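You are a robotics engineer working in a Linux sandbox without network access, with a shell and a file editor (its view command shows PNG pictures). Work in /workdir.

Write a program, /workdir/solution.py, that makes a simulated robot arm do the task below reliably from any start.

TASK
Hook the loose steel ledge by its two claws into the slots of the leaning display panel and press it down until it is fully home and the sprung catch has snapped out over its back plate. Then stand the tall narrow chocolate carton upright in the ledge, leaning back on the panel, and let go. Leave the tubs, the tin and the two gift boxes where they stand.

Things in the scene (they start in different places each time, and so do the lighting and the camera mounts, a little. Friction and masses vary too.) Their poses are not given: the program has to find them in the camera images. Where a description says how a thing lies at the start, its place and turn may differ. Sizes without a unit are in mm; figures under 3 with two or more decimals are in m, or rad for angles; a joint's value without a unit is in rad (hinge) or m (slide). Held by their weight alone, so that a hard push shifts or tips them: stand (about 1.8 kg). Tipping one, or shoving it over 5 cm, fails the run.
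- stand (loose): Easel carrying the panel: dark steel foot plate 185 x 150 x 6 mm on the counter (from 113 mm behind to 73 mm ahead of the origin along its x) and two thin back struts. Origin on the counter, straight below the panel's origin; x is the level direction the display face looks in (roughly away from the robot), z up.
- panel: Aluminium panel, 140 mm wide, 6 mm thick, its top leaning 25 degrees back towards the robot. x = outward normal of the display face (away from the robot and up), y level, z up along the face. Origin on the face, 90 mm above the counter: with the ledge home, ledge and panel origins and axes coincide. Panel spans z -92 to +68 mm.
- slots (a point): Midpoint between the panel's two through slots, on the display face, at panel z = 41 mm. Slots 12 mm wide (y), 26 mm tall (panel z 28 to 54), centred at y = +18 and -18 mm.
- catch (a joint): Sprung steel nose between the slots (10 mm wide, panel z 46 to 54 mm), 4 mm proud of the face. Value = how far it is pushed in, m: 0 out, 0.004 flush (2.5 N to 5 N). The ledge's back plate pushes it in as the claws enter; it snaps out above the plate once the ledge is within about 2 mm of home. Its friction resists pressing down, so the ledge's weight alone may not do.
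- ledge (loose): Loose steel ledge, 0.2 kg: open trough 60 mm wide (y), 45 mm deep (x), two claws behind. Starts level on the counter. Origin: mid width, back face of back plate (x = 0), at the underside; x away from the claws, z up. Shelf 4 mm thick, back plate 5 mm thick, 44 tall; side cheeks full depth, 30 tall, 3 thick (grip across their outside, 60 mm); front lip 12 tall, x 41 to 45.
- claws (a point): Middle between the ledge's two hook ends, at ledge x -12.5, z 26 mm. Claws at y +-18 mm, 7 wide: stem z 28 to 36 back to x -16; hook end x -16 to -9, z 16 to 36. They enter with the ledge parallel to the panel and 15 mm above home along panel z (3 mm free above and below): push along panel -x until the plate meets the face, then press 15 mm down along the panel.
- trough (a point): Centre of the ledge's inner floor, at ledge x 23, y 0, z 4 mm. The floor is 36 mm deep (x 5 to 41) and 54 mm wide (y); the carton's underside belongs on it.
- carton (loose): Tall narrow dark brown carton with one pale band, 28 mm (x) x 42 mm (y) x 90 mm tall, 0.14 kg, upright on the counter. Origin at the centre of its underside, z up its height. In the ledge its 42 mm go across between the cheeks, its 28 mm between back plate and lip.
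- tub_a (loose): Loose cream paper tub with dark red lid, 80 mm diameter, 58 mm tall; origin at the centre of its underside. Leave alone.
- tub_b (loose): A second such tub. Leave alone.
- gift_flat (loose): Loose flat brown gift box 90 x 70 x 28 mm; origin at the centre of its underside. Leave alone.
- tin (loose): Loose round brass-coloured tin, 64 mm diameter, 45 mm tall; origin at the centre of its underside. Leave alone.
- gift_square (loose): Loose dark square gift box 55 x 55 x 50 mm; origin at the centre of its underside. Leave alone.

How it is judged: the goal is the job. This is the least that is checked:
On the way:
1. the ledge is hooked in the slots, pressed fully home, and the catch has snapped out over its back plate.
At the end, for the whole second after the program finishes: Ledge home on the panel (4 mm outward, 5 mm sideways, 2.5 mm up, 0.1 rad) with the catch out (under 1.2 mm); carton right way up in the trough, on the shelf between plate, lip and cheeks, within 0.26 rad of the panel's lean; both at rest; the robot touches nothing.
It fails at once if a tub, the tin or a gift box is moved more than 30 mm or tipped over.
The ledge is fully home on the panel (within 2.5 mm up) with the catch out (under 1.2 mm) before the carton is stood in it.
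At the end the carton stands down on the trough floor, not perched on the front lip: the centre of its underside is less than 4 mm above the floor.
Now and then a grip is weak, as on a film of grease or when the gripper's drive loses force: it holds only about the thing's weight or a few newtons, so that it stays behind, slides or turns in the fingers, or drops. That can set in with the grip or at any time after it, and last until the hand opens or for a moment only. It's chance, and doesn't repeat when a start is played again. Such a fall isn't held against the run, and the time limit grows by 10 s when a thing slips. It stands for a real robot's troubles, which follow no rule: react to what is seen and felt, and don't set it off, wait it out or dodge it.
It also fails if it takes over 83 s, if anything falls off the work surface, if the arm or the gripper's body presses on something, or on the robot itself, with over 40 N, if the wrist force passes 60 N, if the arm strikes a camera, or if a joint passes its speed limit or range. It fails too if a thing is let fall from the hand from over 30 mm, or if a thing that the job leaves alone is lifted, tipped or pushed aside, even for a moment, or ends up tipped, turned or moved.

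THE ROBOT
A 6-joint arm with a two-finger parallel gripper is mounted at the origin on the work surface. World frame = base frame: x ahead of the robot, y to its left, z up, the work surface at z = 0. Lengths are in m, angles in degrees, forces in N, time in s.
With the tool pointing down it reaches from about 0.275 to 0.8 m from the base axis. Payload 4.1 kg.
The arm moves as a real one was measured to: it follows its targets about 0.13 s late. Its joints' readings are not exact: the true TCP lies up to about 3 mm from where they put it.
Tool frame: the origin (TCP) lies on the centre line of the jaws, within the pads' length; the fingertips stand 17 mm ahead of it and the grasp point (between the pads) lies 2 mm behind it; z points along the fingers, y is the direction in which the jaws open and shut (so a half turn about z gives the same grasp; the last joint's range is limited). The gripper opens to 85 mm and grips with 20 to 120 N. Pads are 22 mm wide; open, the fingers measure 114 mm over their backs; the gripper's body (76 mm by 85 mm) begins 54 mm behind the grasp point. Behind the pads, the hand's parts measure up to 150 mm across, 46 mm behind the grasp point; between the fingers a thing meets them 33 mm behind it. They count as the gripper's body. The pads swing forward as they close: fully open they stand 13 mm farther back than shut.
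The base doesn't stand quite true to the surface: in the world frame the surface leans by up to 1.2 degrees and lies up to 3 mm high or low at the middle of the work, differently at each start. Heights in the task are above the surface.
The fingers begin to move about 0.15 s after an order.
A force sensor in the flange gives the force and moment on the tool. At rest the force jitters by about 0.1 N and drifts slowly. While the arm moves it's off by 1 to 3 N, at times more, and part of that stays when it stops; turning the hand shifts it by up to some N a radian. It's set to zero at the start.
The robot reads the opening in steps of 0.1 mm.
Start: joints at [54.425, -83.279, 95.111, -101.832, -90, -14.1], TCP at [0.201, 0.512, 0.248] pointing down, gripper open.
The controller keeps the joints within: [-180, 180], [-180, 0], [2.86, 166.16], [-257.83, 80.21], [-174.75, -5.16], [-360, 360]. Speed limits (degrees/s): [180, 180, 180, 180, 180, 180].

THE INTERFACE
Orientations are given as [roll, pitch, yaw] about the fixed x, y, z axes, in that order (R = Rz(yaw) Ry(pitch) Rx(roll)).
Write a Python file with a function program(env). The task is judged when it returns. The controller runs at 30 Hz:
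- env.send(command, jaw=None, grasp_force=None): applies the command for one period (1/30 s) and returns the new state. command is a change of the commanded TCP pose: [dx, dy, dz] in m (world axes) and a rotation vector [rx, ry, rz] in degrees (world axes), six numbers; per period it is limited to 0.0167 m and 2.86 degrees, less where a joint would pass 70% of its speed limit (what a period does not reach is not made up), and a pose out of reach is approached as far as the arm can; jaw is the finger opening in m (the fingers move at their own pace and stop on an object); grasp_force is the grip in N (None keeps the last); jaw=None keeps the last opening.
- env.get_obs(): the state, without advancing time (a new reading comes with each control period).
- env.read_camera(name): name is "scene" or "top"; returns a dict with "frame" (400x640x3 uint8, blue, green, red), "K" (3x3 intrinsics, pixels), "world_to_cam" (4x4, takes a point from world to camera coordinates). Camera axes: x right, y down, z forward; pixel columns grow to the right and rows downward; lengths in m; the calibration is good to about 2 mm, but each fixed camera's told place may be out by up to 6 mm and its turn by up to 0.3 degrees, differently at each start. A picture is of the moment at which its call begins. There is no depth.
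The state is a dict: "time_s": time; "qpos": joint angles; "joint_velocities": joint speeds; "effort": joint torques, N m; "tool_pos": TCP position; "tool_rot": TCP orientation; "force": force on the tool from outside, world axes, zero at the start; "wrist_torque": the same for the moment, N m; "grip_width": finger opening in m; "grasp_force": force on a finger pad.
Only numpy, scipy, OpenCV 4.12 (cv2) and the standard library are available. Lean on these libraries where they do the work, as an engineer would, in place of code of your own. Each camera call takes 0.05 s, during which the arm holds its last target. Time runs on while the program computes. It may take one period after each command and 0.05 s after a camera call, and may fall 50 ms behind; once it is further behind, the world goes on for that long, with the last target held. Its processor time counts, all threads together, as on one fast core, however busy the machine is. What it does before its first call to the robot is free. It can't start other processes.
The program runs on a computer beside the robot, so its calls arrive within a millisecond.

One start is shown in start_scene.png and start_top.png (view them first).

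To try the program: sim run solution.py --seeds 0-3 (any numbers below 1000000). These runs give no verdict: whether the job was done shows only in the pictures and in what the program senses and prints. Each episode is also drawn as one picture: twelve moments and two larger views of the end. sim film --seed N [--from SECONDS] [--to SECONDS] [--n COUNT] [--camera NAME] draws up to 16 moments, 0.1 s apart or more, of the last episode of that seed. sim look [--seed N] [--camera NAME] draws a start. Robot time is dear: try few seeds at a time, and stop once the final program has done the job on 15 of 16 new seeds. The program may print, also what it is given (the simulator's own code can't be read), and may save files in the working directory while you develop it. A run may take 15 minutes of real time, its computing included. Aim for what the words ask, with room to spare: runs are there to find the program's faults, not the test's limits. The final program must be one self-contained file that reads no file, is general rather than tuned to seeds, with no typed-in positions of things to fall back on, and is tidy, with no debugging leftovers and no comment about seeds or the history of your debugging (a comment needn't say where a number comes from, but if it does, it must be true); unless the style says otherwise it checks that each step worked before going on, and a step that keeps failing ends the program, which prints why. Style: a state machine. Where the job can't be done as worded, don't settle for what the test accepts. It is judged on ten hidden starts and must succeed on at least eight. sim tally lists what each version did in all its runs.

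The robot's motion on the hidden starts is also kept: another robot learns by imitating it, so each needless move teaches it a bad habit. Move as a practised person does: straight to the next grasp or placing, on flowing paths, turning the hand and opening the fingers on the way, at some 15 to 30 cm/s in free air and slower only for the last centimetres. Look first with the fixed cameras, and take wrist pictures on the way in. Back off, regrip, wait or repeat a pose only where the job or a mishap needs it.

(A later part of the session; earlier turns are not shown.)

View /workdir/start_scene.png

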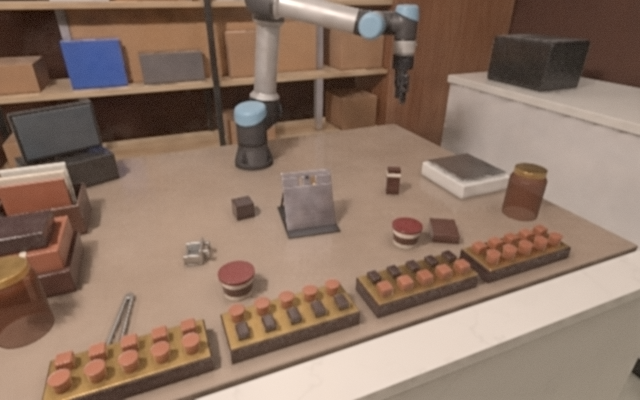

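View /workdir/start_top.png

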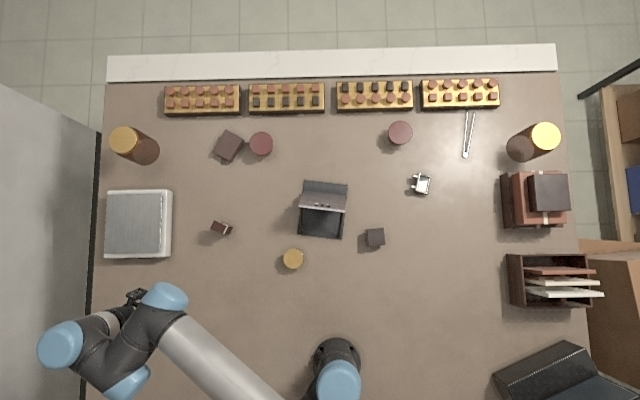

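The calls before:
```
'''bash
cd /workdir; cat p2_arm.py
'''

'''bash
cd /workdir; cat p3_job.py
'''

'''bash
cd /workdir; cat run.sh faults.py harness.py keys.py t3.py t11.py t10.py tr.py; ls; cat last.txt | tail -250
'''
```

```text
# ---------------------------------------------------------------- motion

PERIOD = 1 / 30
FREE_SPEED = 0.29      # m/s
TURN_SPEED = 78.0      # degrees/s
ACCELERATION = 0.7     # m/s^2
BUMP_FORCE = 14.0      # N
SENSOR_TO_TCP = 0.26   # m


class Dropped(Exception):
    """The fingers have closed on nothing."""


class Bumped(Exception):
    """The hand has met something in free air."""


def swing_and_twist(a, b):
    """Split the turn from tool pose a to b into a tilt of the tool's axis and a spin (degrees) about it."""
    swing = Rotation.align_vectors([b[:3, 2]], [a[:3, 2]])[0]
    rest = (swing.as_matrix() @ a[:3, :3]).T @ b[:3, :3]
    return swing.as_rotvec(degrees=True), np.degrees(np.arctan2(rest[1, 0], rest[0, 0]))


def bearing(frame):
    return np.degrees(np.arctan2(frame[1, 3], frame[0, 3]))


class Arm:
    """Keeps the commanded tool pose, turns paths into commands and watches the grip."""

    def __init__(self, env):
        self.env = env
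        self.state = env.get_obs()
        self.target = self.tool
        self.jaw = None
        self.grip_force = None
        self.held_width = None

    @property
    def tool(self):
        rotation = Rotation.from_euler("xyz", self.state["tool_rot"], degrees=True)
        return pose(self.state["tool_pos"], rotation.as_matrix())

    @property
    def force(self):
        return np.array(self.state["force"])

    @property
    def weak(self):
        return self.state["grasp_force"] < 0.5 * self.grip_force

    def view(self, name):
        self.state = self.env.get_obs()
        shot = self.env.read_camera(name)
        return View(name, shot["frame"], np.asarray(shot["K"]) @ np.asarray(shot["world_to_cam"])[:3])

    def wrist_allows(self, goals):
        """Whether the last joint stays well within its range on the way through the goals."""
        angle, previous = self.state["qpos"][5], self.target
        for goal in goals:
            angle += swing_and_twist(previous, goal)[1] + bearing(goal) - bearing(previous)
            previous = goal
            if abs(angle) > 320:
                return False
        return True

    def step(self, target):
        move, spin = target[:3, 3] - self.target[:3, 3], rotation_between(self.target, target)
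        move, spin = move / max(1, norm(move) / 0.016), spin / max(1, norm(spin) / 2.8)
        self.target = pose(self.target[:3, 3] + move, turn(spin, 1) @ self.target[:3, :3])
        self.state = self.env.send(np.r_[move, spin], jaw=self.jaw, grasp_force=self.grip_force)
        if self.held_width and self.state["grip_width"] < self.held_width - 6 * MM:
            self.held_width = None
            raise Dropped

    def wait(self, seconds, until=lambda: False):
        for _ in range(round(seconds / PERIOD)):
            self.step(self.target)
            if until():
                return True
        return False

    def settle(self):
        """Wait until the arm has caught up. Where it cannot follow, take its pose for the target."""
        if not self.wait(0.6, lambda: norm(self.tool[:3, 3] - self.target[:3, 3]) < 0.7 * MM):
            self.target = self.tool

    def halt(self, recoil=(0, 0, 0)):
        """Stop where the arm is now rather than where its lagging target has got to."""
        self.step(pose(self.tool[:3, 3] + recoil, self.target[:3, :3]))

    def close(self, width, force):
        """Grip; true if the fingers hold something of about that width firmly."""
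        self.jaw, self.grip_force = max(width - 20 * MM, 0), force
        self.wait(0.9, lambda: not self.weak)
        self.wait(2 * PERIOD)
        if self.weak or abs(self.state["grip_width"] - width) > 6 * MM:
            return False
        self.held_width = self.state["grip_width"]
        return True

    def open(self, width):
        self.held_width, self.jaw = None, width
        self.wait(0.7, lambda: self.state["grip_width"] > width - 6 * MM)

    def path(self, vias, goal, straight, rounding, speed, arrival):
        """Poses, one a period, through rounded vias. The hand turns except on the `straight` ends."""
        corners = np.array([self.target[:3, 3], *vias, goal[:3, 3]])
        marks = np.r_[0, np.cumsum(norm(np.diff(corners, axis=0), axis=1) + 1e-6)]
        along, pitch = np.linspace(0, marks[-1], 400, retstep=True)

        def smoothed(values, samples):
            mirrored = np.pad(values, 399, "reflect", reflect_type="odd")
            return ndimage.gaussian_filter1d(mirrored, samples)[399:-399]

        points = np.array([smoothed(np.interp(along, marks, c), min(rounding / pitch, 60)) for c in corners.T])
        first, last = np.minimum(straight, 0.4 * marks[-1])
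        share = smoothed(np.interp(along, [first, marks[-1] - last], [0, 1]), 14)
        swing, twist = swing_and_twist(self.target, goal)
        # Pace by whichever takes longer, moving or turning, and ease in and out.
        lengths = np.maximum(norm(np.diff(points), axis=0) + 1e-9,
                             np.diff(share) * np.hypot(norm(swing), twist) * speed / TURN_SPEED)
        done = np.cumsum(lengths) - lengths / 2
        pace = np.sqrt(np.minimum(2 * ACCELERATION * done, arrival ** 2 + ACCELERATION * (lengths.sum() - done)))
        times = np.r_[0, np.cumsum(lengths / np.minimum(pace, speed))]
        start = self.target[:3, :3]
        for t in np.linspace(0, times[-1], int(times[-1] / PERIOD) + 2)[1:]:
            part = np.interp(t, times, share)
            yield pose([np.interp(t, times, c) for c in points], turn(swing, part) @ start @ turn(Z, twist * part))

    def glide(self, goal, vias=(), straight=(0, 0), rounding=25 * MM, speed=FREE_SPEED, arrival=0.0,
              jaw=None, until=lambda: False):
        """Move through free air, setting the jaw once clear; false if `until` has cut the move short."""
        usual, start = self.force, self.tool[:3, 3]
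        for target in self.path(vias, goal, straight, rounding, speed, arrival):
            if jaw is not None and norm(self.tool[:3, 3] - start) > 0.05:
                self.jaw = jaw
            self.step(target)
            if norm(self.force - usual) > BUMP_FORCE and norm(self.force) > norm(usual):
                self.halt(unit(self.tool[:3, 3] - self.target[:3, 3]) * 3 * MM)
                raise Bumped
            usual += 0.1 * (self.force - usual)
            if until():
                return False
        return True

    def nudge(self, goal):
        """Make a move of a millimetre or two, in or near contact, and let it take effect."""
        self.step(goal)
        self.wait(5 * PERIOD)

    def feel(self, direction, distance, speed, until):
        """Creep along a direction. Returns the tool pose at which `until` came true, else None."""
        for _ in range(int(np.ceil(distance / speed / PERIOD))):
            self.step(moved(self.target, direction * speed * PERIOD))
            if until():
                touch = self.tool
                self.halt()
                return touch
        return None


class Gauge:
    """Force at a point of the tool, along a frame's axes, counted from when the gauge is made.

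    The wrist's force reading wanders by a newton or more in motion while its moment reading stays
    steady, so the force is taken from the moment in all directions but that of the lever.
    """

    def __init__(self, arm, frame, point=(0, 0, 0)):
        self.arm, self.axes = arm, frame[:3, :3]
        self.lever = arm.target[:3, :3] @ (np.asarray(point) + SENSOR_TO_TCP * Z)
        readings = []
        for _ in range(3):
            arm.wait(PERIOD)
            readings.append(self.read())
        self.zero = np.mean(readings, axis=0)

    def read(self):
        lever = self.lever
        return (lever * (lever @ self.arm.force) + np.cross(self.arm.state["wrist_torque"], lever)) / (lever @ lever)

    def __call__(self):
        return (self.read() - self.zero) @ self.axes
```

```text
# ---------------------------------------------------------------- the job

ENTRY = 15            # mm above home at which the claws pass through the slots
CLAW_REACH = 16       # mm
CLAWS = (-8, 0, 30)   # mm: about where the ledge meets the panel
TOUCH = 1.2           # N: first contact
SEATED = 6.3          # N: more than the catch's spring, less than shifts the stand
PRESSED = 10.0        # N: more than the catch's friction
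# Where the claws try for the slots, (y, z) in mm from where the camera puts them.
ENTRY_TRIES = ((0, 0), (0, 4), (0, -4), (3.5, 0), (-3.5, 0), (3.5, 4), (-3.5, 4), (3.5, -4), (-3.5, -4))
MAX_VISITS = 6


def grip_pose(rest, approach, lift=0.0):
    """Tool pose in a thing's frame for a rest's grip, the fingers pointing along `approach`."""
    axes = np.column_stack([np.cross(rest.across, approach), rest.across, approach])
    return pose(np.array(rest.point) * MM + rest.up * lift, axes)


HALF_TURN = pose(rotation=turn(Z, 180))


class Job:
    """The state machine. Each state does one step, checks it and returns the next state."""

    def __init__(self, env):
        self.arm = Arm(env)
        self.thing = STEEL_LEDGE     # the thing being worked on
        self.places = {}             # where each thing was last seen or left, by name
        self.first_views = None
        self.calibration = None      # (slack, doubt) of each camera, by name
        self.stand = None
        self.clutter = None
        self.grip = None             # tool pose in the frame of the thing in the hand
        self.rest = None             # how the thing lay when it was gripped
        self.opening = None          # jaw opening around it
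        self.landing = None          # where to set it down, if it is not going to the panel
        self.home = None             # pose of the ledge when it is home, as felt
        self.gauge = None
        self.failures = 0            # fit-ups that have failed with the present grip
        self.maybe_hooked = False

    def run(self):
        state, visits = self.survey, Counter()
        while state:
            step = f"{state.__name__} ({self.thing.name})"
            visits[step] += 1
            if visits[step] > MAX_VISITS:
                return self.give_up(f"step {step} keeps failing")
            print(f"{self.arm.state['time_s']:5.1f} s  {step}")
            try:
                state = state()
            except Dropped:
                print(f"the {self.thing.name} has slipped out of the fingers")
                state = self.let_be
            except Bumped:
                print("the hand has bumped into something")
                state = self.back_off
        return None

    @staticmethod
    def give_up(reason):
        print(f"Stopped: {reason}.")

    # ------------------------------------------------------------ helpers

    @property
    def panel(self):
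        return self.stand @ STAND_TO_PANEL

    @property
    def slant(self):
        """How far the scene camera's line of sight runs sideways for each mm out of the panel."""
        eye = apply(inv(self.panel), self.first_views[1].eye)
        return eye[1] / eye[0]

    @property
    def level(self):
        return self.stand[2, 3]

    @property
    def place(self):
        return self.places[self.thing.name]

    @place.setter
    def place(self, value):
        self.places[self.thing.name] = value

    def calibrated(self, view):
        return view.corrected(*self.calibration[view.name])

    def recalibrate(self, views, slacks, doubts):
        for view, slack, doubt in zip(views, slacks, doubts):
            self.calibration[view.name] = (self.calibration[view.name][0] + slack, doubt)

    def held_in(self, frame, tool=None):
        """Position, in mm in `frame`, of the thing in the hand."""
        return (inv(frame) @ (self.arm.tool if tool is None else tool) @ inv(self.grip))[:3, 3] / MM

    def hand(self):
        return hand_shape(self.arm.state["grip_width"] + MM), self.arm.tool

    def gauge_at(self, frame, point):
        """A fresh gauge for contacts at a point (mm) of the thing in the hand."""
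        return Gauge(self.arm, frame, apply(inv(self.grip), np.array(point) * MM))

    def travel(self, goal, approach=None, **options):
        """Rise, cross above the clutter and the panel, and come in to `goal` along `approach`."""
        arm = self.arm
        if arm.held_width:
            overhang = norm(apply(inv(self.grip), self.thing.shape.corners), axis=1).max() - 5 * MM
            away = Z
        else:
            overhang, away = 15 * MM, -arm.target[:3, 2]
        low, high = self.level + overhang + 0.095, self.level + overhang + 0.175
        summit = apply(self.panel, (0, 0, 68 * MM))

        def near_panel(points):
            return norm(points[..., :2] - summit[:2], axis=-1) < 0.15

        def raised(point, direction, least):
            return point + direction * max(((high if near_panel(point) else low) - point[2]) / direction[2], least)

        start, end = arm.target[:3, 3], goal[:3, 3]
        first = raised(start, away, 0.09 if start[2] < low else 0)
        last = end + Z * max(high - end[2], 0) if approach is None else raised(end, -approach, 0.1)
        line = np.linspace(first, last, 40)
        crossing = line[near_panel(line)]
        over = [np.r_[p[:2], max(p[2], high)] for p in (*crossing[:1], *crossing[-1:])]
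        straight = [min(norm(a - b), 0.07) for a, b in ((first, start), (last, end))]
        return arm.glide(goal, [first, *over, last], (straight[0], straight[1] if approach is not None else 0),
                         **options)

    def withdraw(self, distance):
        self.arm.glide(moved(self.arm.target, -self.arm.target[:3, 2] * distance))
        self.arm.settle()

    def facing_panel(self, grip):
        """The grip, with a symmetric thing's frame chosen so that the hand suits the panel best."""
        if self.thing.symmetry == 1:
            return grip
        options = [g for g in (grip, HALF_TURN @ grip) if g[0, 2] < 0.1]
        pick = self.place @ grip
        return min(options, key=lambda g: abs(swing_and_twist(pick, self.panel @ g)[1]))

    def plan_grip(self):
        """Choose the grip and opening that keep clear of the neighbours, and what follows the grip."""
        thing, place = self.thing, self.place
        rest = self.rest = max(thing.rests, key=lambda r: place[2, :3] @ r.up)
        wide, narrow = (rest.width + 22) * MM, (rest.width + 15) * MM
        on_foot = self.first_views[0].covers((STAND, self.stand), apply(place, thing.shape.centre))
        if rest is thing.rests[0] and not on_foot:
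            options = [(grip_pose(rest, turn(Y, tilt) @ -Z, lift), opening, None) for tilt in thing.tilts
                       for lift, opening in ((0, wide), (4 * MM, narrow))]
        else:
            # Turn it up if there is room to lean the hand; if not, first move it into the open.
            options = [(grip_pose(rest, -rest.up), opening, rest.up) for opening in (wide, narrow)]
            if not on_foot and 0.36 < norm(place[:2, 3]) < 0.66:
                options.insert(0, (grip_pose(rest, -unit(rest.up + rest.then)), wide, rest.then))
        gaps = []
        for grip, opening, _ in options:
            gaps.append(clearance(place @ grip, opening, self.stand, self.clutter))
            if gaps[-1] > 12 * MM:
                break
        grip, self.opening, up = options[np.argmax(gaps)]
        self.landing = None if up is None else self.landing_pose(grip, up)

        def effort(g):
            pick = place @ g
            then = self.panel @ self.facing_panel(g) if up is None else self.landing @ g
            return not self.arm.wrist_allows([pick, then]), abs(swing_and_twist(self.arm.target, pick)[1])

        self.grip = min((grip, grip @ HALF_TURN), key=effort)

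    def landing_pose(self, grip, up):
        """A pose in the open with the thing's `up` upwards and the hand leaning towards the base."""
        spot = free_spot(self.first_views[0], self.level)
        rotation = upright(up)
        fingers = rotation @ grip[:3, 2]
        if norm(fingers[:2]) < 0.1:
            rotation = upright(self.place[:3, :3] @ up) @ self.place[:3, :3]
        else:
            rotation = turn(Z, np.degrees(np.arctan2(spot[1], spot[0]) - np.arctan2(fingers[1], fingers[0]))) @ rotation
        place = pose(spot - rotation @ self.thing.shape.centre, rotation)
        return moved(place, Z * (self.level - apply(place, self.thing.shape.corners)[:, 2].min()))

    def see_in_hand(self, scene, hand):
        """Update the grip from a picture; false if the thing has turned or slid too far in it."""
        expected = hand[1] @ inv(self.grip)
        spread = expected[:3, :3] @ np.diag([1, 0.05, 4]) * MM
        options = dict(others=[hand], leap=3, rounds=6)
        fit = refine([scene], self.thing.shape, expected, spread, (), **options)
        loose = refine([scene], self.thing.shape, fit.place, 3 * spread, [4 * expected[:3, 1]], **options)
        slid = (inv(expected) @ fit.place)[2, 3]
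        turned = norm(rotation_between(expected, loose.place))
        print(f"   in hand: slid {slid / MM:.1f} turned {turned:.1f} q {fit.quality} {loose.quality}")
        if abs(slid) > 11 * MM or loose.quality[0] < 0.2 or (turned > 12 and loose.quality[0] > fit.quality[0] + 0.1):
            return False
        self.grip = inv(fit.place) @ hand[1]
        return True

    # ------------------------------------------------------------ states: looking and picking

    def survey(self):
        """Find the stand, the ledge and the carton."""
        views = self.first_views = [self.arm.view("top"), self.arm.view("scene")]
        fit = find_stand(*views)
        if fit is None:
            print("the stand was not found")
            return self.survey
        self.stand = fit.place
        self.calibration = {v.name: (slack, 0.7) for v, slack in zip(views, fit.slack)}
        top, scene = map(self.calibrated, views)
        for thing in (STEEL_LEDGE, CHOCOLATE_CARTON):
            fit = find_thing(top, scene, thing, thing.rests[:1], self.stand)
            if fit is None:
                print(f"the {thing.name} was not found")
                return self.survey
            self.places[thing.name] = fit.place
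        known = [(STAND, self.stand), (LEDGE, self.places["ledge"]), (CARTON, self.places["carton"])]
        self.clutter = KDTree(clutter_points(top, self.level, known))
        return self.reach

    def reach(self):
        self.plan_grip()
        goal = self.place @ self.grip
        if norm(goal[:2, 3] - self.arm.target[:2, 3]) < 0.08 and abs(swing_and_twist(self.arm.target, goal)[1]) < 20:
            self.arm.open(self.opening)
            self.arm.glide(goal, [goal[:3, 3] - goal[:3, 2] * 0.02])
        else:
            self.travel(goal, goal[:3, 2], jaw=self.opening)
        return self.take

    def take(self):
        self.failures, self.maybe_hooked = 0, False
        if self.arm.close(self.rest.width * MM, self.thing.grip_force):
            return self.carry
        print("no firm grip")
        if abs(self.arm.state["grip_width"] - self.rest.width * MM) > 6 * MM:
            return self.let_be
        self.arm.open(self.opening)
        return self.take

    def carry(self):
        """Bring the thing to where the scene camera sees it above the panel, or to its landing place."""
        arm = self.arm
        pick, grip = arm.target, self.grip

        def staying_behind():
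            return arm.weak and arm.tool[2, 3] < pick[2, 3] + 15 * MM

        if self.landing is not None:
            arrived = self.travel(moved(self.landing @ grip, 15 * MM * Z), -Z, until=staying_behind)
        else:
            self.grip = self.facing_panel(grip)
            arrived = self.travel(self.lookout(), until=staying_behind)
        if arrived:
            return self.look if self.landing is None else self.set_down
        print("the grip has gone weak")
        self.grip = grip
        arm.halt()
        gauge = Gauge(arm, np.eye(4))
        arm.feel(-Z, arm.target[2, 3] - pick[2, 3], 0.03, lambda: gauge()[2] > PRESSED)
        arm.open(self.opening)
        arm.glide(pick)
        return self.take

    def lookout(self):
        """Tool pose, on the way in, at which the scene camera has a clear background behind the thing."""
        if self.thing is CHOCOLATE_CARTON:
            return self.home @ shift(50, 0, 76) @ self.grip
        above = self.panel @ shift(38, 0, 84) @ self.grip
        fingers = apply(above, [(0, 35 * MM * s, -20 * MM) for s in SIDES])
        if not any(self.first_views[1].covers((ROBOT_BASE, np.eye(4)), finger) for finger in fingers):
            return above
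        side = np.sign((inv(self.panel) @ self.place)[1, 3])
        return self.panel @ shift(45, 118 * side + 60 * self.slant, 35) @ self.grip

    def look(self):
        """Measure how the thing sits in the hand; with the ledge, also tie the camera to the arm."""
        self.arm.settle()
        raw = self.arm.view("scene")
        if self.thing is STEEL_LEDGE:
            shape, tool = self.hand()
            fit = refine([self.calibrated(raw).corrected((0, 0), 3.0)], shape, tool, np.eye(3) * 1e-5, (),
                         others=[(LEDGE, tool @ inv(self.grip))], rounds=5, rays=2)
            print("   hand", fit.slack, fit.quality, "raw", self.calibration["scene"][0] + fit.slack)
            self.recalibrate([raw], fit.slack, [0.3])
        scene = self.calibrated(raw).corrected((0, 0), 0.02)
        if self.arm.weak or self.failures > 1 or not self.see_in_hand(scene, self.hand()):
            print(f"the {self.thing.name} needs a fresh grip")
            return self.take_back
        if self.thing is CHOCOLATE_CARTON:
            return self.stand_carton
        # Once the stand has been touched, the first picture from above is out of date.
        top = self.calibrated(self.first_views[0]).corrected((0, 0), 1.2)
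        views = [top, scene] if self.home is None else [scene]
        spread = ON_COUNTER if self.home is None else np.diag([5, 5, 1]) * MM
        fit = refine(views, STAND, self.stand, spread, (0.2 * X, 0.2 * Y, 2 * Z), rounds=4, rays=2)
        print("   stand moved", (fit.place - self.stand)[:3, 3] / MM, fit.quality, fit.slack.ravel())
        if fit.quality[-1] < 0.3:
            return self.give_up("the stand is no longer where it was")
        self.stand = fit.place
        self.recalibrate(views[:-1], fit.slack, [0.7])
        return self.enter

    # ------------------------------------------------------------ states: the ledge

    def enter(self):
        """Pass the claws through the slots and push until the back plate meets the face."""
        arm, panel, slant = self.arm, self.panel, self.slant

        def tool_at(x, y, z):
            return panel @ shift(x, y, z) @ self.grip

        # The picture fixes the slots' line of sight better than their depth, so close in along it.
        arm.glide(tool_at(CLAW_REACH + 9, 9 * slant, ENTRY), [tool_at(38, 18 * slant, ENTRY + 4)[:3, 3]],
                  rounding=7 * MM)
        arm.wait(2 * PERIOD)
        force = self.gauge = self.gauge_at(panel, CLAWS)
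        self.home = panel
        arm.feel(-panel[:3, 0] - slant * panel[:3, 1], 10 * MM, 0.02, lambda: norm(force()[:2]) > TOUCH)
        face = None
        for y, z in ENTRY_TRIES:
            if face is not None:
                aim = tool_at(face + 2, (face - CLAW_REACH) * slant + y, ENTRY + z)
                arm.glide(aim, [tool_at(face + 3, *self.held_in(panel)[1:])[:3, 3]], rounding=MM / 2)
            if not self.push_in() or arm.weak:
                break
            # Ease off a little: the sprung catch follows the plate, the bare face does not follow the claws.
            seat = self.held_in(panel)
            arm.nudge(tool_at(seat[0] + 0.9, *seat[1:]))
            print("   entry", y, z, seat, force())
            if force()[0] > 2:
                self.home = panel @ shift(*seat[:2])
                return self.press
            face = seat[0]
        print("the claws have not gone in")
        return self.back_out

    def push_in(self):
        """Push towards the face, yielding to the slots' edges; true once something stops the ledge."""
        arm, force, axes = self.arm, self.gauge, self.panel[:3, :3]

        def rub():
            """Direction in which a slot's edge pushes, beyond what friction on the face explains."""
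            x, y, z = force()
            return np.sign([0, y, z]) * [0, abs(y) > TOUCH + 0.3 * abs(x), abs(z) > 2.5 + 0.7 * abs(x)]

        for _ in range(8):
            if rub().any():
                print("   side", self.held_in(self.panel), force())
                arm.nudge(moved(arm.target, axes @ rub() * 1.5 * MM))
            elif force()[0] < TOUCH:
                distance = (self.held_in(self.panel)[0] + 12) * MM
                if arm.feel(-axes[:, 0], distance, 0.02, lambda: force()[0] > TOUCH or rub().any()) is None:
                    return False
            elif arm.feel(-axes[:, 0], 7 * MM, 0.009, lambda: force()[0] > SEATED or rub().any()) is None:
                return False
            elif not rub().any():
                return True
        return False

    def press(self):
        """Slide the ledge down to its stop, feeling for the catch to stop pushing on the plate."""
        arm, force, home = self.arm, self.gauge, self.home
        outward, up = home[:3, 0], home[:3, 2]
        self.maybe_hooked = True
        top = self.held_in(home)[2]
        pushes = []

        def snapped():
            return len(pushes) > 8 and np.median(pushes) > 2 and np.mean(pushes[-2:]) < np.median(pushes) - 2

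        def stopped():
            pushes.append(force()[0])
            return force()[2] > PRESSED

        stop = arm.feel(-up, 10 * MM, 0.025, stopped)
        if stop is None:
            stop = arm.feel(-up, 12 * MM, 0.011, stopped)
        travel = top - self.held_in(home, stop)[2]
        print("   press", top, travel, snapped(), stop is not None)
        if stop is not None and travel > 10 and snapped():
            return self.release_ledge
        if stop is not None and travel > 10:
            return self.try_catch
        # Hooks that are behind the panel resist a pull.
        force = self.gauge_at(home, CLAWS)
        if travel > 5 and arm.feel(outward, 5 * MM, 0.01, lambda: force()[0] < -2) is not None:
            print("the ledge is hooked but its stop was not felt")
            arm.open(self.opening)
            return self.regrip_hooked
        arm.feel(up, (travel + 0.5) * MM, 0.02, lambda: force()[2] < -PRESSED)
        return self.back_out

    def try_catch(self):
        """The snap was not felt: see whether the catch holds the ledge down."""
        arm, up = self.arm, self.home[:3, 2]
        force = self.gauge
        if arm.feel(up, 5.5 * MM, 0.008, lambda: force()[2] < -SEATED) is None:
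            print("the catch is not out")
            arm.open(self.opening)
            return self.regrip_hooked
        arm.feel(-up, 6 * MM, 0.008, lambda: force()[2] > PRESSED)
        return self.release_ledge

    def regrip_hooked(self):
        """Take a fresh grip on the ledge where it hangs, and press it down again."""
        arm = self.arm
        goal = self.home @ shift(1, 0, 6) @ self.grip
        if norm(goal[:3, 3] - arm.target[:3, 3]) > 0.04:
            self.travel(goal, goal[:3, 2], jaw=self.opening)
        else:
            arm.glide(goal)
        arm.settle()
        force = self.gauge = self.gauge_at(self.home, CLAWS)
        if not arm.close(60 * MM, self.thing.grip_force):
            self.maybe_hooked = False
            return self.let_be
        if arm.feel(-self.home[:3, 2], 20 * MM, 0.011, lambda: force()[2] > PRESSED) is None:
            arm.open(self.opening)
            return self.regrip_hooked
        return self.try_catch

    def release_ledge(self):
        """Let go with the plate flush and no load on it, or the ledge would tip out on its hooks' play."""
        stop = self.held_in(self.home)[2]
        self.arm.nudge(self.home @ shift(0.2, 0, stop + 0.9) @ self.grip)
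        print("   release", self.gauge())
        self.arm.open(75 * MM)
        # The depth that was felt and the depth that was seen are about equally good.
        self.home = self.home @ shift(x=(inv(self.home) @ self.panel)[0, 3] / MM / 2)
        self.thing, self.maybe_hooked = CHOCOLATE_CARTON, False
        top, scene = map(self.calibrated, self.first_views)
        self.place = fit_on_counter(top, scene, CARTON, self.place, self.stand, rounds=3).place
        return self.reach

    def back_out(self):
        """Draw the thing away from the panel and go back to where the camera can measure it."""
        arm, frame = self.arm, self.home
        self.failures += 1
        if self.thing is STEEL_LEDGE:
            force = self.gauge_at(frame, CLAWS)
            distance = (CLAW_REACH + 10 - self.held_in(frame)[0]) * MM
            if arm.feel(frame[:3, 0], distance, 0.02, lambda: force()[0] < -2 * SEATED) is not None:
                print("the ledge hangs on its hooks")
                arm.open(self.opening)
                return self.regrip_hooked
            via = moved(arm.target, frame[:3, 0] * 12 * MM)
        else:
            via = moved(arm.target, frame[:3, 2] * 30 * MM)
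        arm.glide(self.lookout(), [via[:3, 3]], rounding=6 * MM)
        return self.look

    # ------------------------------------------------------------ states: the carton

    def stand_carton(self):
        """Bring the carton's back against the plate, above the lip, and slide it down to the floor."""
        arm, home = self.arm, self.home
        outward, up = home[:3, 0], home[:3, 2]
        arm.glide(home @ shift(33, 0, 22) @ self.grip, [(home @ shift(46, 0, 32) @ self.grip)[:3, 3]], rounding=8 * MM)
        arm.wait(2 * PERIOD)
        force = self.gauge_at(home, (-14, 0, 10))
        back = arm.feel(-outward, 26 * MM, 0.02, lambda: force()[0] > 2.5)
        print("   back", self.held_in(home, back), back is not None)
        if back is None:
            print("the back plate was not felt")
            return self.back_out
        arm.step(moved(arm.target, outward * 0.7 * MM))
        floor = arm.feel(-up, 12 * MM, 0.035, lambda: force()[2] > 3.5)
        if floor is None:
            floor = arm.feel(-up, 13 * MM, 0.013, lambda: force()[2] > 3.5)
        print("   floor", self.held_in(home, floor), floor is not None)
        if self.held_in(home, floor)[2] > 8.5:
            print("the carton has stopped short of the floor")
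            arm.nudge(moved(arm.target, up * 2 * MM))
            return self.back_out
        # As with the ledge, let go without load and with the plate pushed flush.
        arm.nudge(home @ shift(self.held_in(home, back)[0], 0, self.held_in(home)[2] + 0.5) @ self.grip)
        print("   release", force())
        arm.open(self.opening)
        self.withdraw(0.06)
        return self.check_carton

    def check_carton(self):
        """See that the carton stands on the trough's floor, leaning like the panel."""
        scene = self.calibrated(self.arm.view("scene"))
        expected = self.panel @ shift(20, self.held_in(self.panel, self.home @ self.grip)[1], 4)
        others = [(LEDGE, expected @ shift(-20, 0, -4)), (STAND, self.stand)]
        spread = expected[:3, :3] @ np.diag([0.5, 3, 3]) * MM
        fit = refine([scene.corrected((0, 0), 0.02)], CARTON, expected, spread, [expected[:3, 0]], others)
        offset = (inv(expected) @ fit.place)[:3, 3] / MM
        REC[0].notes.append((scene.matrix, expected, fit.place, self.stand))
        print("   check", offset, norm(rotation_between(expected, fit.place)), fit.quality)
        if fit.quality[0] < 0.4:
            print("the carton is not in the ledge")
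            return self.search
        if offset[2] < 3 and norm(rotation_between(expected, fit.place)) < 6:
            print("Done: the ledge is home and the carton stands in it.")
            return None
        print("the carton is perched")
        self.place = fit.place @ shift(x=6)
        self.arm.glide(self.place @ self.grip)
        return self.back_out if self.arm.close(42 * MM, self.thing.grip_force) else self.let_be

    # ------------------------------------------------------------ states: mishaps

    def take_back(self):
        """Carry the thing back to where it was picked up."""
        options = [self.place, self.place @ HALF_TURN][:self.thing.symmetry]
        self.landing = min(options, key=lambda p: norm(rotation_between(self.arm.target, p @ self.grip)))
        self.travel(moved(self.landing @ self.grip, 25 * MM * Z), -Z)
        return self.set_down

    def set_down(self):
        """Lower the thing until the counter bears it, and let go."""
        arm = self.arm
        arm.wait(3 * PERIOD)
        force = Gauge(arm, np.eye(4))
        arm.feel(-Z, self.held_in(pose(self.landing[:3, 3]))[2] * MM + 6 * MM, 0.018, lambda: force()[2] > 3.5)
        self.place = self.landing
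        arm.open(self.opening)
        self.withdraw(0.06)
        return self.glance

    def let_be(self):
        """Open the empty hand and get it clear of whatever it has lost."""
        arm = self.arm
        arm.settle()
        arm.open(self.opening)
        if arm.tool[2, 3] < self.level + 0.16:
            self.withdraw(0.05)
        return self.glance

    def back_off(self):
        arm = self.arm
        arm.wait(0.2)
        arm.settle()
        if not arm.held_width:
            self.withdraw(0.05)
            return self.search
        arm.glide(moved(arm.target, 0.03 * Z))
        return self.take_back

    def glance(self):
        """If the scene camera shows the thing where it was left, there is no need to search."""
        scene, shape = self.calibrated(self.arm.view("scene")), self.thing.shape
        fit = refine([scene], shape, self.place, np.diag([5, 5, 0.3]) * MM, others=[self.hand()], leap=3)
        print("   glance", (fit.place - self.place)[:3, 3] / MM, rotation_between(self.place, fit.place), fit.quality)
        if fit.quality[0] < 0.5 or norm((fit.place - self.place)[:3, 3]) > 15 * MM:
            return self.search
        self.place = fit.place
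        return self.reach

    def search(self):
        """Swing the arm out of the cameras' way and look for the thing, however it lies."""
        arm = self.arm
        lost = arm.tool
        side = -1 if bearing(lost) > 0 else 1
        swing = turn(Z, side * 52)
        spot = swing @ unit([*lost[:2, 3], 0]) * 0.48 + 0.25 * Z
        self.travel(pose(spot, swing @ Rotation.align_vectors([-Z], [lost[:3, 2]])[0].as_matrix() @ lost[:3, :3]))
        arm.settle()
        top, scene = self.calibrated(arm.view("top")), self.calibrated(arm.view("scene"))
        hints = [p for p in changed_spots(top, self.first_views[0]) if norm((p - lost[:3, 3])[:2]) < 0.2]
        hints.sort(key=lambda p: norm((p - lost[:3, 3])[:2]))
        fit = find_thing(top, scene, self.thing, self.thing.rests, self.stand, hints[:3])
        if fit is not None:
            print("   found", fit.place[:3, 3], fit.place[2, :3], fit.quality)
            self.place = fit.place
            return self.reach
        if self.maybe_hooked:
            return self.regrip_hooked
        print(f"the {self.thing.name} was not found")
        return self.search


def program(env):
    np.set_printoptions(precision=2, suppress=True, linewidth=200)
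    Job(env).run()
```

```text
# usage: run.sh main.py seeds
cat p0_head.py p1_vision.py p2_arm.py $1 keys.py faults.py harness.py > dev.py
sim run dev.py --seeds $2 $3 > last.txt; grep -v KEY last.txt
awk '/^seed/{s=$2; sub(":","",s)} /KEY/{print "mv data/k_"$2".pkl data/r"s".pkl"}' last.txt | sh
FAULTS={}

import pickle as _pk
class _Rec:
    def __init__(s,env): s.e=env;s.log=[];s.pics=[];s.c=np.zeros(6);s.notes=[]
    def get_obs(s): return s.e.get_obs()
    def send(s,c,jaw=None,grasp_force=None):
        t=s.e.get_obs();f=_F
        if f['t0'] is not None and not f.get('over'):
            dt=t['time_s']-f['t0']-FAULT[1]
            if dt>=0:
                if 'w' not in f: f['w']=t['grip_width'];f['jaw']=jaw;_print('   !! fault',FAULT,t['time_s'],t['tool_pos'])
                if dt>FAULT[3] or jaw>f['jaw']+0.005: f['over']=1
                else: jaw=f['w']+FAULT[2]*1e-3
        o=s.e.send(c,jaw=jaw,grasp_force=grasp_force)
        if 'w' in f and not f.get('over') and len(FAULT)>4: o=dict(o,grasp_force=grasp_force)
        s.c=s.c+c;s.log.append(dict(o,cmd=s.c,jaw=jaw));return o
    def read_camera(s,n):
        o=s.e.get_obs();r=s.e.read_camera(n);s.pics.append((n,r,o));return r
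_F={'t0':None};_print=print;FAULT=None
def print(*a):
    global FAULT
    if FAULT is None and REC and REC[0].pics: FAULT=FAULTS.get(_seed(),('nothing',))
    if FAULT and _F['t0'] is None and FAULT[0] in str(a[0]): _F['t0']=REC[0].e.get_obs()['time_s']
    _print(*a)
def _seed(): return KEYS.get('%.6f'%REC[0].pics[0][1]['world_to_cam'][0,3])
_program=program
REC=[]
def program(env):
    r=_Rec(env);REC.append(r)
    try:_program(r)
    finally:
        key='%.6f'%[p for p in r.pics if p[0]=='top'][0][1]['world_to_cam'][0,3]
        _pk.dump((r.log,r.pics,r.notes),open('data/k_%s.pkl'%key,'wb'));print('KEY',key)
KEYS={'0.022498': 0, '0.044670': 1, '0.010371': 2, '0.033139': 3, '0.032780': 4, '0.029461': 5, '0.009719': 6, '0.028012': 7, '-0.002938': 8, '0.040799': 9, '0.001924': 10, '0.044998': 11, '0.019092': 12, '0.037906': 13, '0.010793': 14, '0.036498': 15, '0.049540': 16, '0.040016': 17, '0.030780': 18, '0.018911': 19, '0.006996': 20, '0.024213': 21, '0.045558': 22, '0.014520': 23, '0.039611': 24, '0.037978': 25, '0.026048': 26, '0.025699': 27, '0.039851': 28, '0.057185': 29, '0.037098': 30, '0.001664': 31, '0.043600': 32, '0.028687': 33, '0.011904': 34, '0.041731': 35, '-0.003458': 36, '0.054064': 37, '0.036709': 38, '0.020496': 39, '0.046345': 40, '0.029098': 41, '-0.005072': 42, '0.020189': 43, '0.042832': 44, '0.035714': 45, '0.033160': 46, '0.054866': 47, '0.023793': 48, '0.050011': 49, '0.014279': 50, '0.025969': 51, '0.014314': 52, '0.012750': 53, '0.026103': 54, '0.024688': 55, '0.031433': 56, '0.053014': 57, '0.036258': 58, '-0.002442': 59, '0.010420': 60, '0.017086': 61, '0.023216': 62, '0.009654': 63}
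from t1 import *
def rec(s):
    log,pics,notes=pickle.load(open(f'data/r{s}.pkl','rb'))
    return log,[(View(n,r['frame'],r['K']@r['world_to_cam'][:3]),o) for n,r,o in pics],notes
def tool(o): return pose(o['tool_pos'],Rotation.from_euler('xyz',o['tool_rot'],degrees=True).as_matrix())
def crop(v,c,h=40,z=6):
    u=v.project(c).astype(int)
    return cv2.resize(cv2.warpAffine(v.frame,np.c_[np.eye(2),h-u].astype(float),(2*h,2*h)),None,fx=z,fy=z,interpolation=cv2.INTER_CUBIC)
if __name__=='__main__':
  o=[]
  for s in (1,2,3):
    log,P,N=rec(s);st,sl,le,G=N[0];panel=st@STAND_TO_PANEL
    for i in (2,3,4,6): o.append(crop(P[i][0],P[i][1]['tool_pos']+Z*0.01))
    if s<3:
      print('seed',s)
      for l in log[120::1]:
        if l['time_s']>8.0 or int(l['time_s']*30)%3==0: print('%.2f'%l['time_s'],(inv(panel)@tool(l)@inv(G))[:3,3]*1e3,l['force']@panel[:3,:3],l['wrist_torque']@panel[:3,:3],round(l['grip_width']*1e3,1),round(l['grasp_force'],1)) if (l['time_s']>10 and l['time_s']<13.2 or int(l['time_s']*30)%4==0) else 0
  cv2.imwrite('T.png',grid(o,4))
from t3 import *
o=[]
for s in sys.argv[1:]:
    log,P,N=rec(s);m,e,f,st=N[-1];v=P[-1][0];v.matrix=m
    o+=[crop(P[2][0],P[2][1]['tool_pos'],36,6)[:430,:430],overlay(v,[(CARTON,e),(LEDGE,e@shift(-20,0,-4)),(STAND,st)],half=30,zoom=7)[:430,:430],overlay(v,[(CARTON,f)],half=30,zoom=7,c=apply(e,CARTON.centre))[:430,:430]]
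cv2.imwrite('T.png',grid(o,3))
from t3 import *
o=[]
for s in sys.argv[1:]:
    log,P,N=rec(s);st=find_stand(P[0][0],P[1][0]).place;panel=st@STAND_TO_PANEL
    for v,ob in P[2:]:
        if v.name=='scene':o.append(crop(v,apply(panel,(0.02,0,0.09)),50,5))
cv2.imwrite('T.png',grid(o,3))
from t3 import *
s,a,b=sys.argv[1],float(sys.argv[2]),float(sys.argv[3]);k=int(sys.argv[4]) if len(sys.argv)>4 else 1
log,P,N=rec(s);st=find_stand(P[0][0],P[1][0]).place;panel=st@STAND_TO_PANEL
np.set_printoptions(precision=1)
for l in [l for l in log if a<=l['time_s']<=b][::k]:
    print('%.2f'%l['time_s'],(inv(panel)@tool(l))[:3,3]*1e3,'z%.0f'%(l['tool_pos'][2]*1e3),l['force']@panel[:3,:3],l['wrist_torque']@panel[:3,:3]*10,round(l['grip_width']*1e3,1),round(l['grasp_force'],1))
C.png
L.png
S.png
T.png
T2.png
data
dev.py
faults.py
grab.py
grabseeds.sh
gt
harness.py
keys.py
last.txt
p0_head.py
p1_vision.py
p2_arm.py
p3_job.py
pics
run.sh
start_scene.png
start_top.png
t1.py
t10.py
t11.py
t12.py
t13.py
t2.py
t3.py
t4.py
t5.py
t6.py
t7.py
t8.py
t9.py
tr.py
v.py
v2.py
v3.py
v4.py
x1.py
x2.py
       release [1.75 0.08 0.52]
     28.8 s  check_carton (carton)
       check [-0.01  2.86 12.93] 1.6708681596858266 [0.73]
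    the carton is perched
     29.9 s  back_out (carton)
     30.7 s  look (carton)
       in hand: slid -0.9 turned 13.6 q [0.58] [0.57]
     30.8 s  stand_carton (carton)
       back [31.82  0.01 21.99] True
       floor [32.38 -0.01 16.57] True
    the carton has stopped short of the floor
     32.5 s  back_out (carton)
     33.2 s  look (carton)
    the carton needs a fresh grip
     33.3 s  take_back (carton)
     34.4 s  set_down (carton)
     36.9 s  glance (carton)
       glance [-0.23 -1.15 -0.  ] [-0.  -0.  -0.1] [0.53]
     36.9 s  reach (carton)
     37.7 s  take (carton)
     38.1 s  carry (carton)
     40.9 s  set_down (carton)
     42.5 s  glance (carton)
       glance [-8.9   2.79  0.07] [ 0.  -0.   3.5] [0.87]
     42.5 s  reach (carton)
     43.4 s  take (carton)
     43.8 s  carry (carton)
     46.4 s  look (carton)
       in hand: slid 2.5 turned 4.7 q [0.86] [0.86]
     46.6 s  stand_carton (carton)
       back [10.2  -0.07 22.03] True
       floor [10.68 -0.07  4.97] True
       release [ 1.38 -0.17 -0.21]
     51.0 s  check_carton (carton)
       check [-0.01  1.61 12.7 ] 2.0979056805156215 [0.69]
    the carton is perched
     52.1 s  back_out (carton)
     52.9 s  look (carton)
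       in hand: slid -0.9 turned 14.1 q [0.56] [0.56]
     53.0 s  stand_carton (carton)
       back [31.3  -0.01 22.01] True
       floor [31.86 -0.03 16.59] True
    the carton has stopped short of the floor
     54.7 s  back_out (carton)
     55.5 s  look (carton)
    the carton needs a fresh grip
     55.6 s  take_back (carton)
     56.7 s  set_down (carton)
     59.2 s  glance (carton)
       glance [ 0.05 -0.47 -0.  ] [ 0.    0.   -1.92] [0.54]
     59.2 s  reach (carton)
     60.0 s  take (carton)
     60.4 s  carry (carton)
     63.3 s  set_down (carton)
     64.8 s  glance (carton)
       glance [-9.15  2.43  0.07] [ 0.   -0.    4.52] [0.86]
     64.8 s  reach (carton)
     65.7 s  take (carton)
     66.1 s  carry (carton)
    Stopped: step look (carton) keeps failing.
    KEY 0.001924
seed 11: stopped at 61.44 s: the force at the wrist passed 60 N (61.44 s, 3.5 s of it while the program computed)
  peaks (forces smoothed over 0.04 s; joint_speed as a share of its limit): {'wrist_N': 62.27, 'joint_speed': 0.4}
  printed:
      0.0 s  survey (ledge)
      0.1 s  reach (ledge)
      2.5 s  take (ledge)
      3.0 s  carry (ledge)
      5.0 s  look (ledge)
       hand [[-2.17 -0.87]] [0.72] raw [[-2.54  0.04]]
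       in hand: slid 4.4 turned 3.0 q [0.47] [0.46]
       stand moved [ 3.25  4.86 -1.33] [0.84 0.69] [1.43 0.85 0.   0.  ]
      5.2 s  enter (ledge)
       entry 0 0 [23.68 -1.24 15.04] [-0.01 -0.04 -0.58]
       entry 0 4 [23.36 -1.19 18.95] [ 0.04 -0.04 -0.26]
       entry 0 -4 [23.73 -1.18 11.22] [ 0.14 -0.01 -0.09]
       entry 3.5 0 [23.69  2.25 14.99] [ 0.07 -0.06 -0.18]
       entry -3.5 0 [23.73 -4.52 15.05] [ 0.16 -0.03  0.08]
       entry 3.5 4 [23.37  2.21 18.96] [ 0.11 -0.04 -0.08]
       entry -3.5 4 [23.54 -4.48 19.11] [-0.03 -0.05 -0.63]
       entry 3.5 -4 [23.59  2.22 11.09] [-0.06  0.02 -0.62]
       entry -3.5 -4 [23.62 -4.51 11.05] [-0.02 -0.02 -0.48]
    the claws have not gone in
     13.3 s  back_out (ledge)
     14.4 s  look (ledge)
       hand [[-0.11  0.04]] [0.74] raw [[-2.65  0.08]]
       in hand: slid 2.2 turned 1.0 q [0.54] [0.61]
       stand moved [0.23 0.2  0.13] [0.71] [ 0. -0.]
     14.5 s  enter (ledge)
       entry 0 0 [26.37 -1.62 15.79] [-8.81  1.24 -2.87]
       side [26.19 -1.61 19.11] [ 2.73  1.93 -6.69]
       side [26.17 -1.67 17.85] [-1.57  1.85 -5.  ]
       side [26.19 -0.51 16.8 ] [-0.86  0.64 -5.83]
    the claws have not gone in
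     17.6 s  back_out (ledge)
     18.6 s  look (ledge)
       hand [[-0.08  0.02]] [0.73] raw [[-2.73  0.1 ]]
    the ledge needs a fresh grip
     18.7 s  take_back (ledge)
     20.7 s  set_down (ledge)
     23.2 s  glance (ledge)
       glance [-4.33 -3.93  0.03] [  0.     0.   -10.46] [0.4]
     23.2 s  search (ledge)
       found [ 0.35  0.28 -0.  ] [0. 0. 1.] [0.65]
     25.7 s  reach (ledge)
     28.5 s  take (ledge)
     28.9 s  carry (ledge)
     30.9 s  look (ledge)
       hand [[-0.04 -0.  ]] [0.74] raw [[-2.77  0.1 ]]
       in hand: slid 5.5 turned 0.9 q [0.44] [0.46]
       stand moved [-0.3   0.33  0.05] [0.69] [ 0. -0.]
     31.1 s  enter (ledge)
       entry 0 0 [17.45 -0.39 15.09] [ 0.22 -0.03  0.34]
       entry 0 4 [17.17 -0.29 18.93] [ 0.08 -0.03  0.04]
       entry 0 -4 [17.5  -0.3  11.18] [-0.09 -0.03 -0.6 ]
       entry 3.5 0 [17.5   3.12 14.94] [ 0.05 -0.01 -0.24]
       entry -3.5 0 [17.37 -3.64 15.  ] [-0.09 -0.02 -0.58]
       entry 3.5 4 [17.39  3.1  18.95] [-0.3  -0.01 -1.31]
       entry -3.5 4 [17.04 -3.59 19.13] [ 0.26 -0.06  0.38]
       entry 3.5 -4 [17.31  3.09 11.13] [ 0.08 -0.04 -0.07]
       entry -3.5 -4 [17.23 -3.61 11.  ] [ 0.08 -0.02 -0.11]
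    the claws have not gone in
     39.5 s  back_out (ledge)
     40.8 s  look (ledge)
       hand [[-0.03  0.04]] [0.73] raw [[-2.8   0.14]]
       in hand: slid -0.6 turned 2.3 q [0.42] [0.42]
       stand moved [-0.28  0.26  0.08] [0.7] [ 0. -0.]
     41.0 s  enter (ledge)
       entry 0 0 [17.91 -0.45 15.04] [0.2  0.03 0.25]
       entry 0 4 [17.53 -0.37 18.91] [ 0.28 -0.   -0.16]
       entry 0 -4 [18.01 -0.32 11.11] [ 0.21 -0.    0.15]
       entry 3.5 0 [18.    3.03 14.95] [ 0.05  0.04 -0.4 ]
       entry -3.5 0 [17.63 -3.75 15.12] [ 0.02  0.03 -0.46]
       entry 3.5 4 [17.69  3.04 18.96] [ 0.37 -0.02  0.68]
       entry -3.5 4 [17.19 -3.67 19.11] [ 0.07  0.09 -0.21]
       entry 3.5 -4 [17.7   3.06 11.07] [ 0.28 -0.02  0.53]
       entry -3.5 -4 [17.59 -3.68 11.  ] [ 0.27 -0.01  0.3 ]
    the claws have not gone in
     49.2 s  back_out (ledge)
     50.5 s  look (ledge)
       hand [[-0.05 -0.05]] [0.75] raw [[-2.85  0.09]]
    the ledge needs a fresh grip
     50.7 s  take_back (ledge)
     52.7 s  set_down (ledge)
     55.3 s  glance (ledge)
       glance [ 2.1  -1.   -0.01] [ 0.    0.   -3.78] [0.29]
     55.3 s  search (ledge)
       found [ 0.45 -0.16 -0.  ] [0.71 0.   0.71] [0.56]
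     57.8 s  reach (ledge)
    KEY 0.044998
seed 12: ran (22.3 s, 0.48 s of it while the program computed)
  peaks (forces smoothed over 0.04 s; joint_speed as a share of its limit): {'wrist_N': 16.49, 'joint_speed': 0.36}
  printed:
      0.0 s  survey (ledge)
      0.1 s  reach (ledge)
      4.5 s  take (ledge)
      4.9 s  carry (ledge)
      7.6 s  look (ledge)
       hand [[0.02 2.24]] [0.62] raw [[-0.31  3.02]]
       in hand: slid 5.3 turned 2.9 q [0.64] [0.65]
       stand moved [-3.63  1.55  4.07] [0.9  0.65] [ 0.51 -0.68  0.   -0.  ]
      7.7 s  enter (ledge)
       entry 0 0 [-3.83  0.2  14.92] [ 4.17  0.46 -1.84]
     11.0 s  press (ledge)
       press 14.869240374901262 14.720623361869935 True True
     12.0 s  release_ledge (ledge)
       release [ 1.38  0.3  -0.31]
     12.5 s  reach (carton)
     14.5 s  take (carton)
     14.9 s  carry (carton)
     16.7 s  look (carton)
       in hand: slid -1.3 turned 1.5 q [0.86] [0.86]
     16.8 s  stand_carton (carton)
       back [16.74 -0.04 21.97] True
       floor [17.36 -0.06  4.54] True
       release [ 1.49 -0.04 -0.35]
     20.9 s  check_carton (carton)
       check [-0.01 -0.14  1.2 ] 0.6632282628329755 [0.82]
    Done: the ledge is home and the carton stands in it.
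    KEY 0.019092
seed 13: ran (22.12 s, 0.5 s of it while the program computed)
  peaks (forces smoothed over 0.04 s; joint_speed as a share of its limit): {'wrist_N': 17.89, 'joint_speed': 0.4}
  printed:
      0.0 s  survey (ledge)
      0.1 s  reach (ledge)
      4.5 s  take (ledge)
      4.9 s  carry (ledge)
      6.8 s  look (ledge)
       hand [[-0.11  0.17]] [0.72] raw [[-0.73  0.21]]
       in hand: slid -1.9 turned 6.6 q [0.64] [0.76]
       stand moved [-0.2   0.38  0.37] [0.82 0.75] [ 0.1  -0.04  0.   -0.  ]
      7.0 s  enter (ledge)
       entry 0 0 [-3.5   0.18 14.96] [ 4.13  0.57 -1.25]
     10.2 s  press (ledge)
       press 14.947967891035017 16.662130263302547 True True
     11.4 s  release_ledge (ledge)
       release [ 0.72 -0.21  0.31]
     11.9 s  reach (carton)
     14.1 s  take (carton)
     14.5 s  carry (carton)
     16.6 s  look (carton)
       in hand: slid -0.1 turned 8.8 q [0.86] [0.89]
     16.7 s  stand_carton (carton)
       back [17.45  0.05 22.02] True
       floor [18.    0.06  4.97] True
       release [1.47 0.06 0.44]
     20.8 s  check_carton (carton)
       check [0.01 2.89 0.56] 1.853020468285889 [0.79]
    Done: the ledge is home and the carton stands in it.
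    KEY 0.037906
seed 14: ran (20.94 s, 0.53 s of it while the program computed)
  peaks (forces smoothed over 0.04 s; joint_speed as a share of its limit): {'wrist_N': 17.08, 'joint_speed': 0.51}
  printed:
      0.0 s  survey (ledge)
      0.1 s  reach (ledge)
      3.1 s  take (ledge)
      3.5 s  carry (ledge)
      5.9 s  look (ledge)
       hand [[-0.03  0.06]] [0.47] raw [[-0.61  0.12]]
       in hand: slid 3.6 turned 5.1 q [0.46] [0.46]
       stand moved [-0.15  0.05  0.14] [0.78 0.79] [-0.01 -0.03 -0.   -0.  ]
      6.0 s  enter (ledge)
       side [14.13  0.39 14.9 ] [-3.73  0.9   6.33]
       entry 0 0 [-0.36  0.37 16.4 ] [4.44 0.01 0.13]
      9.5 s  press (ledge)
       press 16.404091245396412 13.42357939248492 True True
     10.4 s  release_ledge (ledge)
       release [ 0.71 -0.16  1.49]
     10.8 s  reach (carton)
     13.0 s  take (carton)
     13.4 s  carry (carton)
     15.4 s  look (carton)
       in hand: slid 1.8 turned 3.4 q [0.9] [0.9]
     15.6 s  stand_carton (carton)
       back [18.19 -0.01 22.05] True
       floor [18.73 -0.    5.46] True
       release [ 2.17 -0.5  -0.82]
     19.6 s  check_carton (carton)
       check [-0.02 -1.04  1.08] 0.12659401040824036 [0.88]
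    Done: the ledge is home and the carton stands in it.
    KEY 0.010793
seed 6 drawn, picture: /workdir/pics/film_102_6.png
seed 8 drawn, picture: /workdir/pics/film_102_8.png
seed 9 drawn, picture: /workdir/pics/film_102_9.png
seed 10 drawn, picture: /workdir/pics/film_102_10.png
seed 11 drawn, picture: /workdir/pics/film_102_11.png
seed 12 drawn, picture: /workdir/pics/film_102_12.png
seed 13 drawn, picture: /workdir/pics/film_102_13.png
seed 14 drawn, picture: /workdir/pics/film_102_14.png
8 run
```

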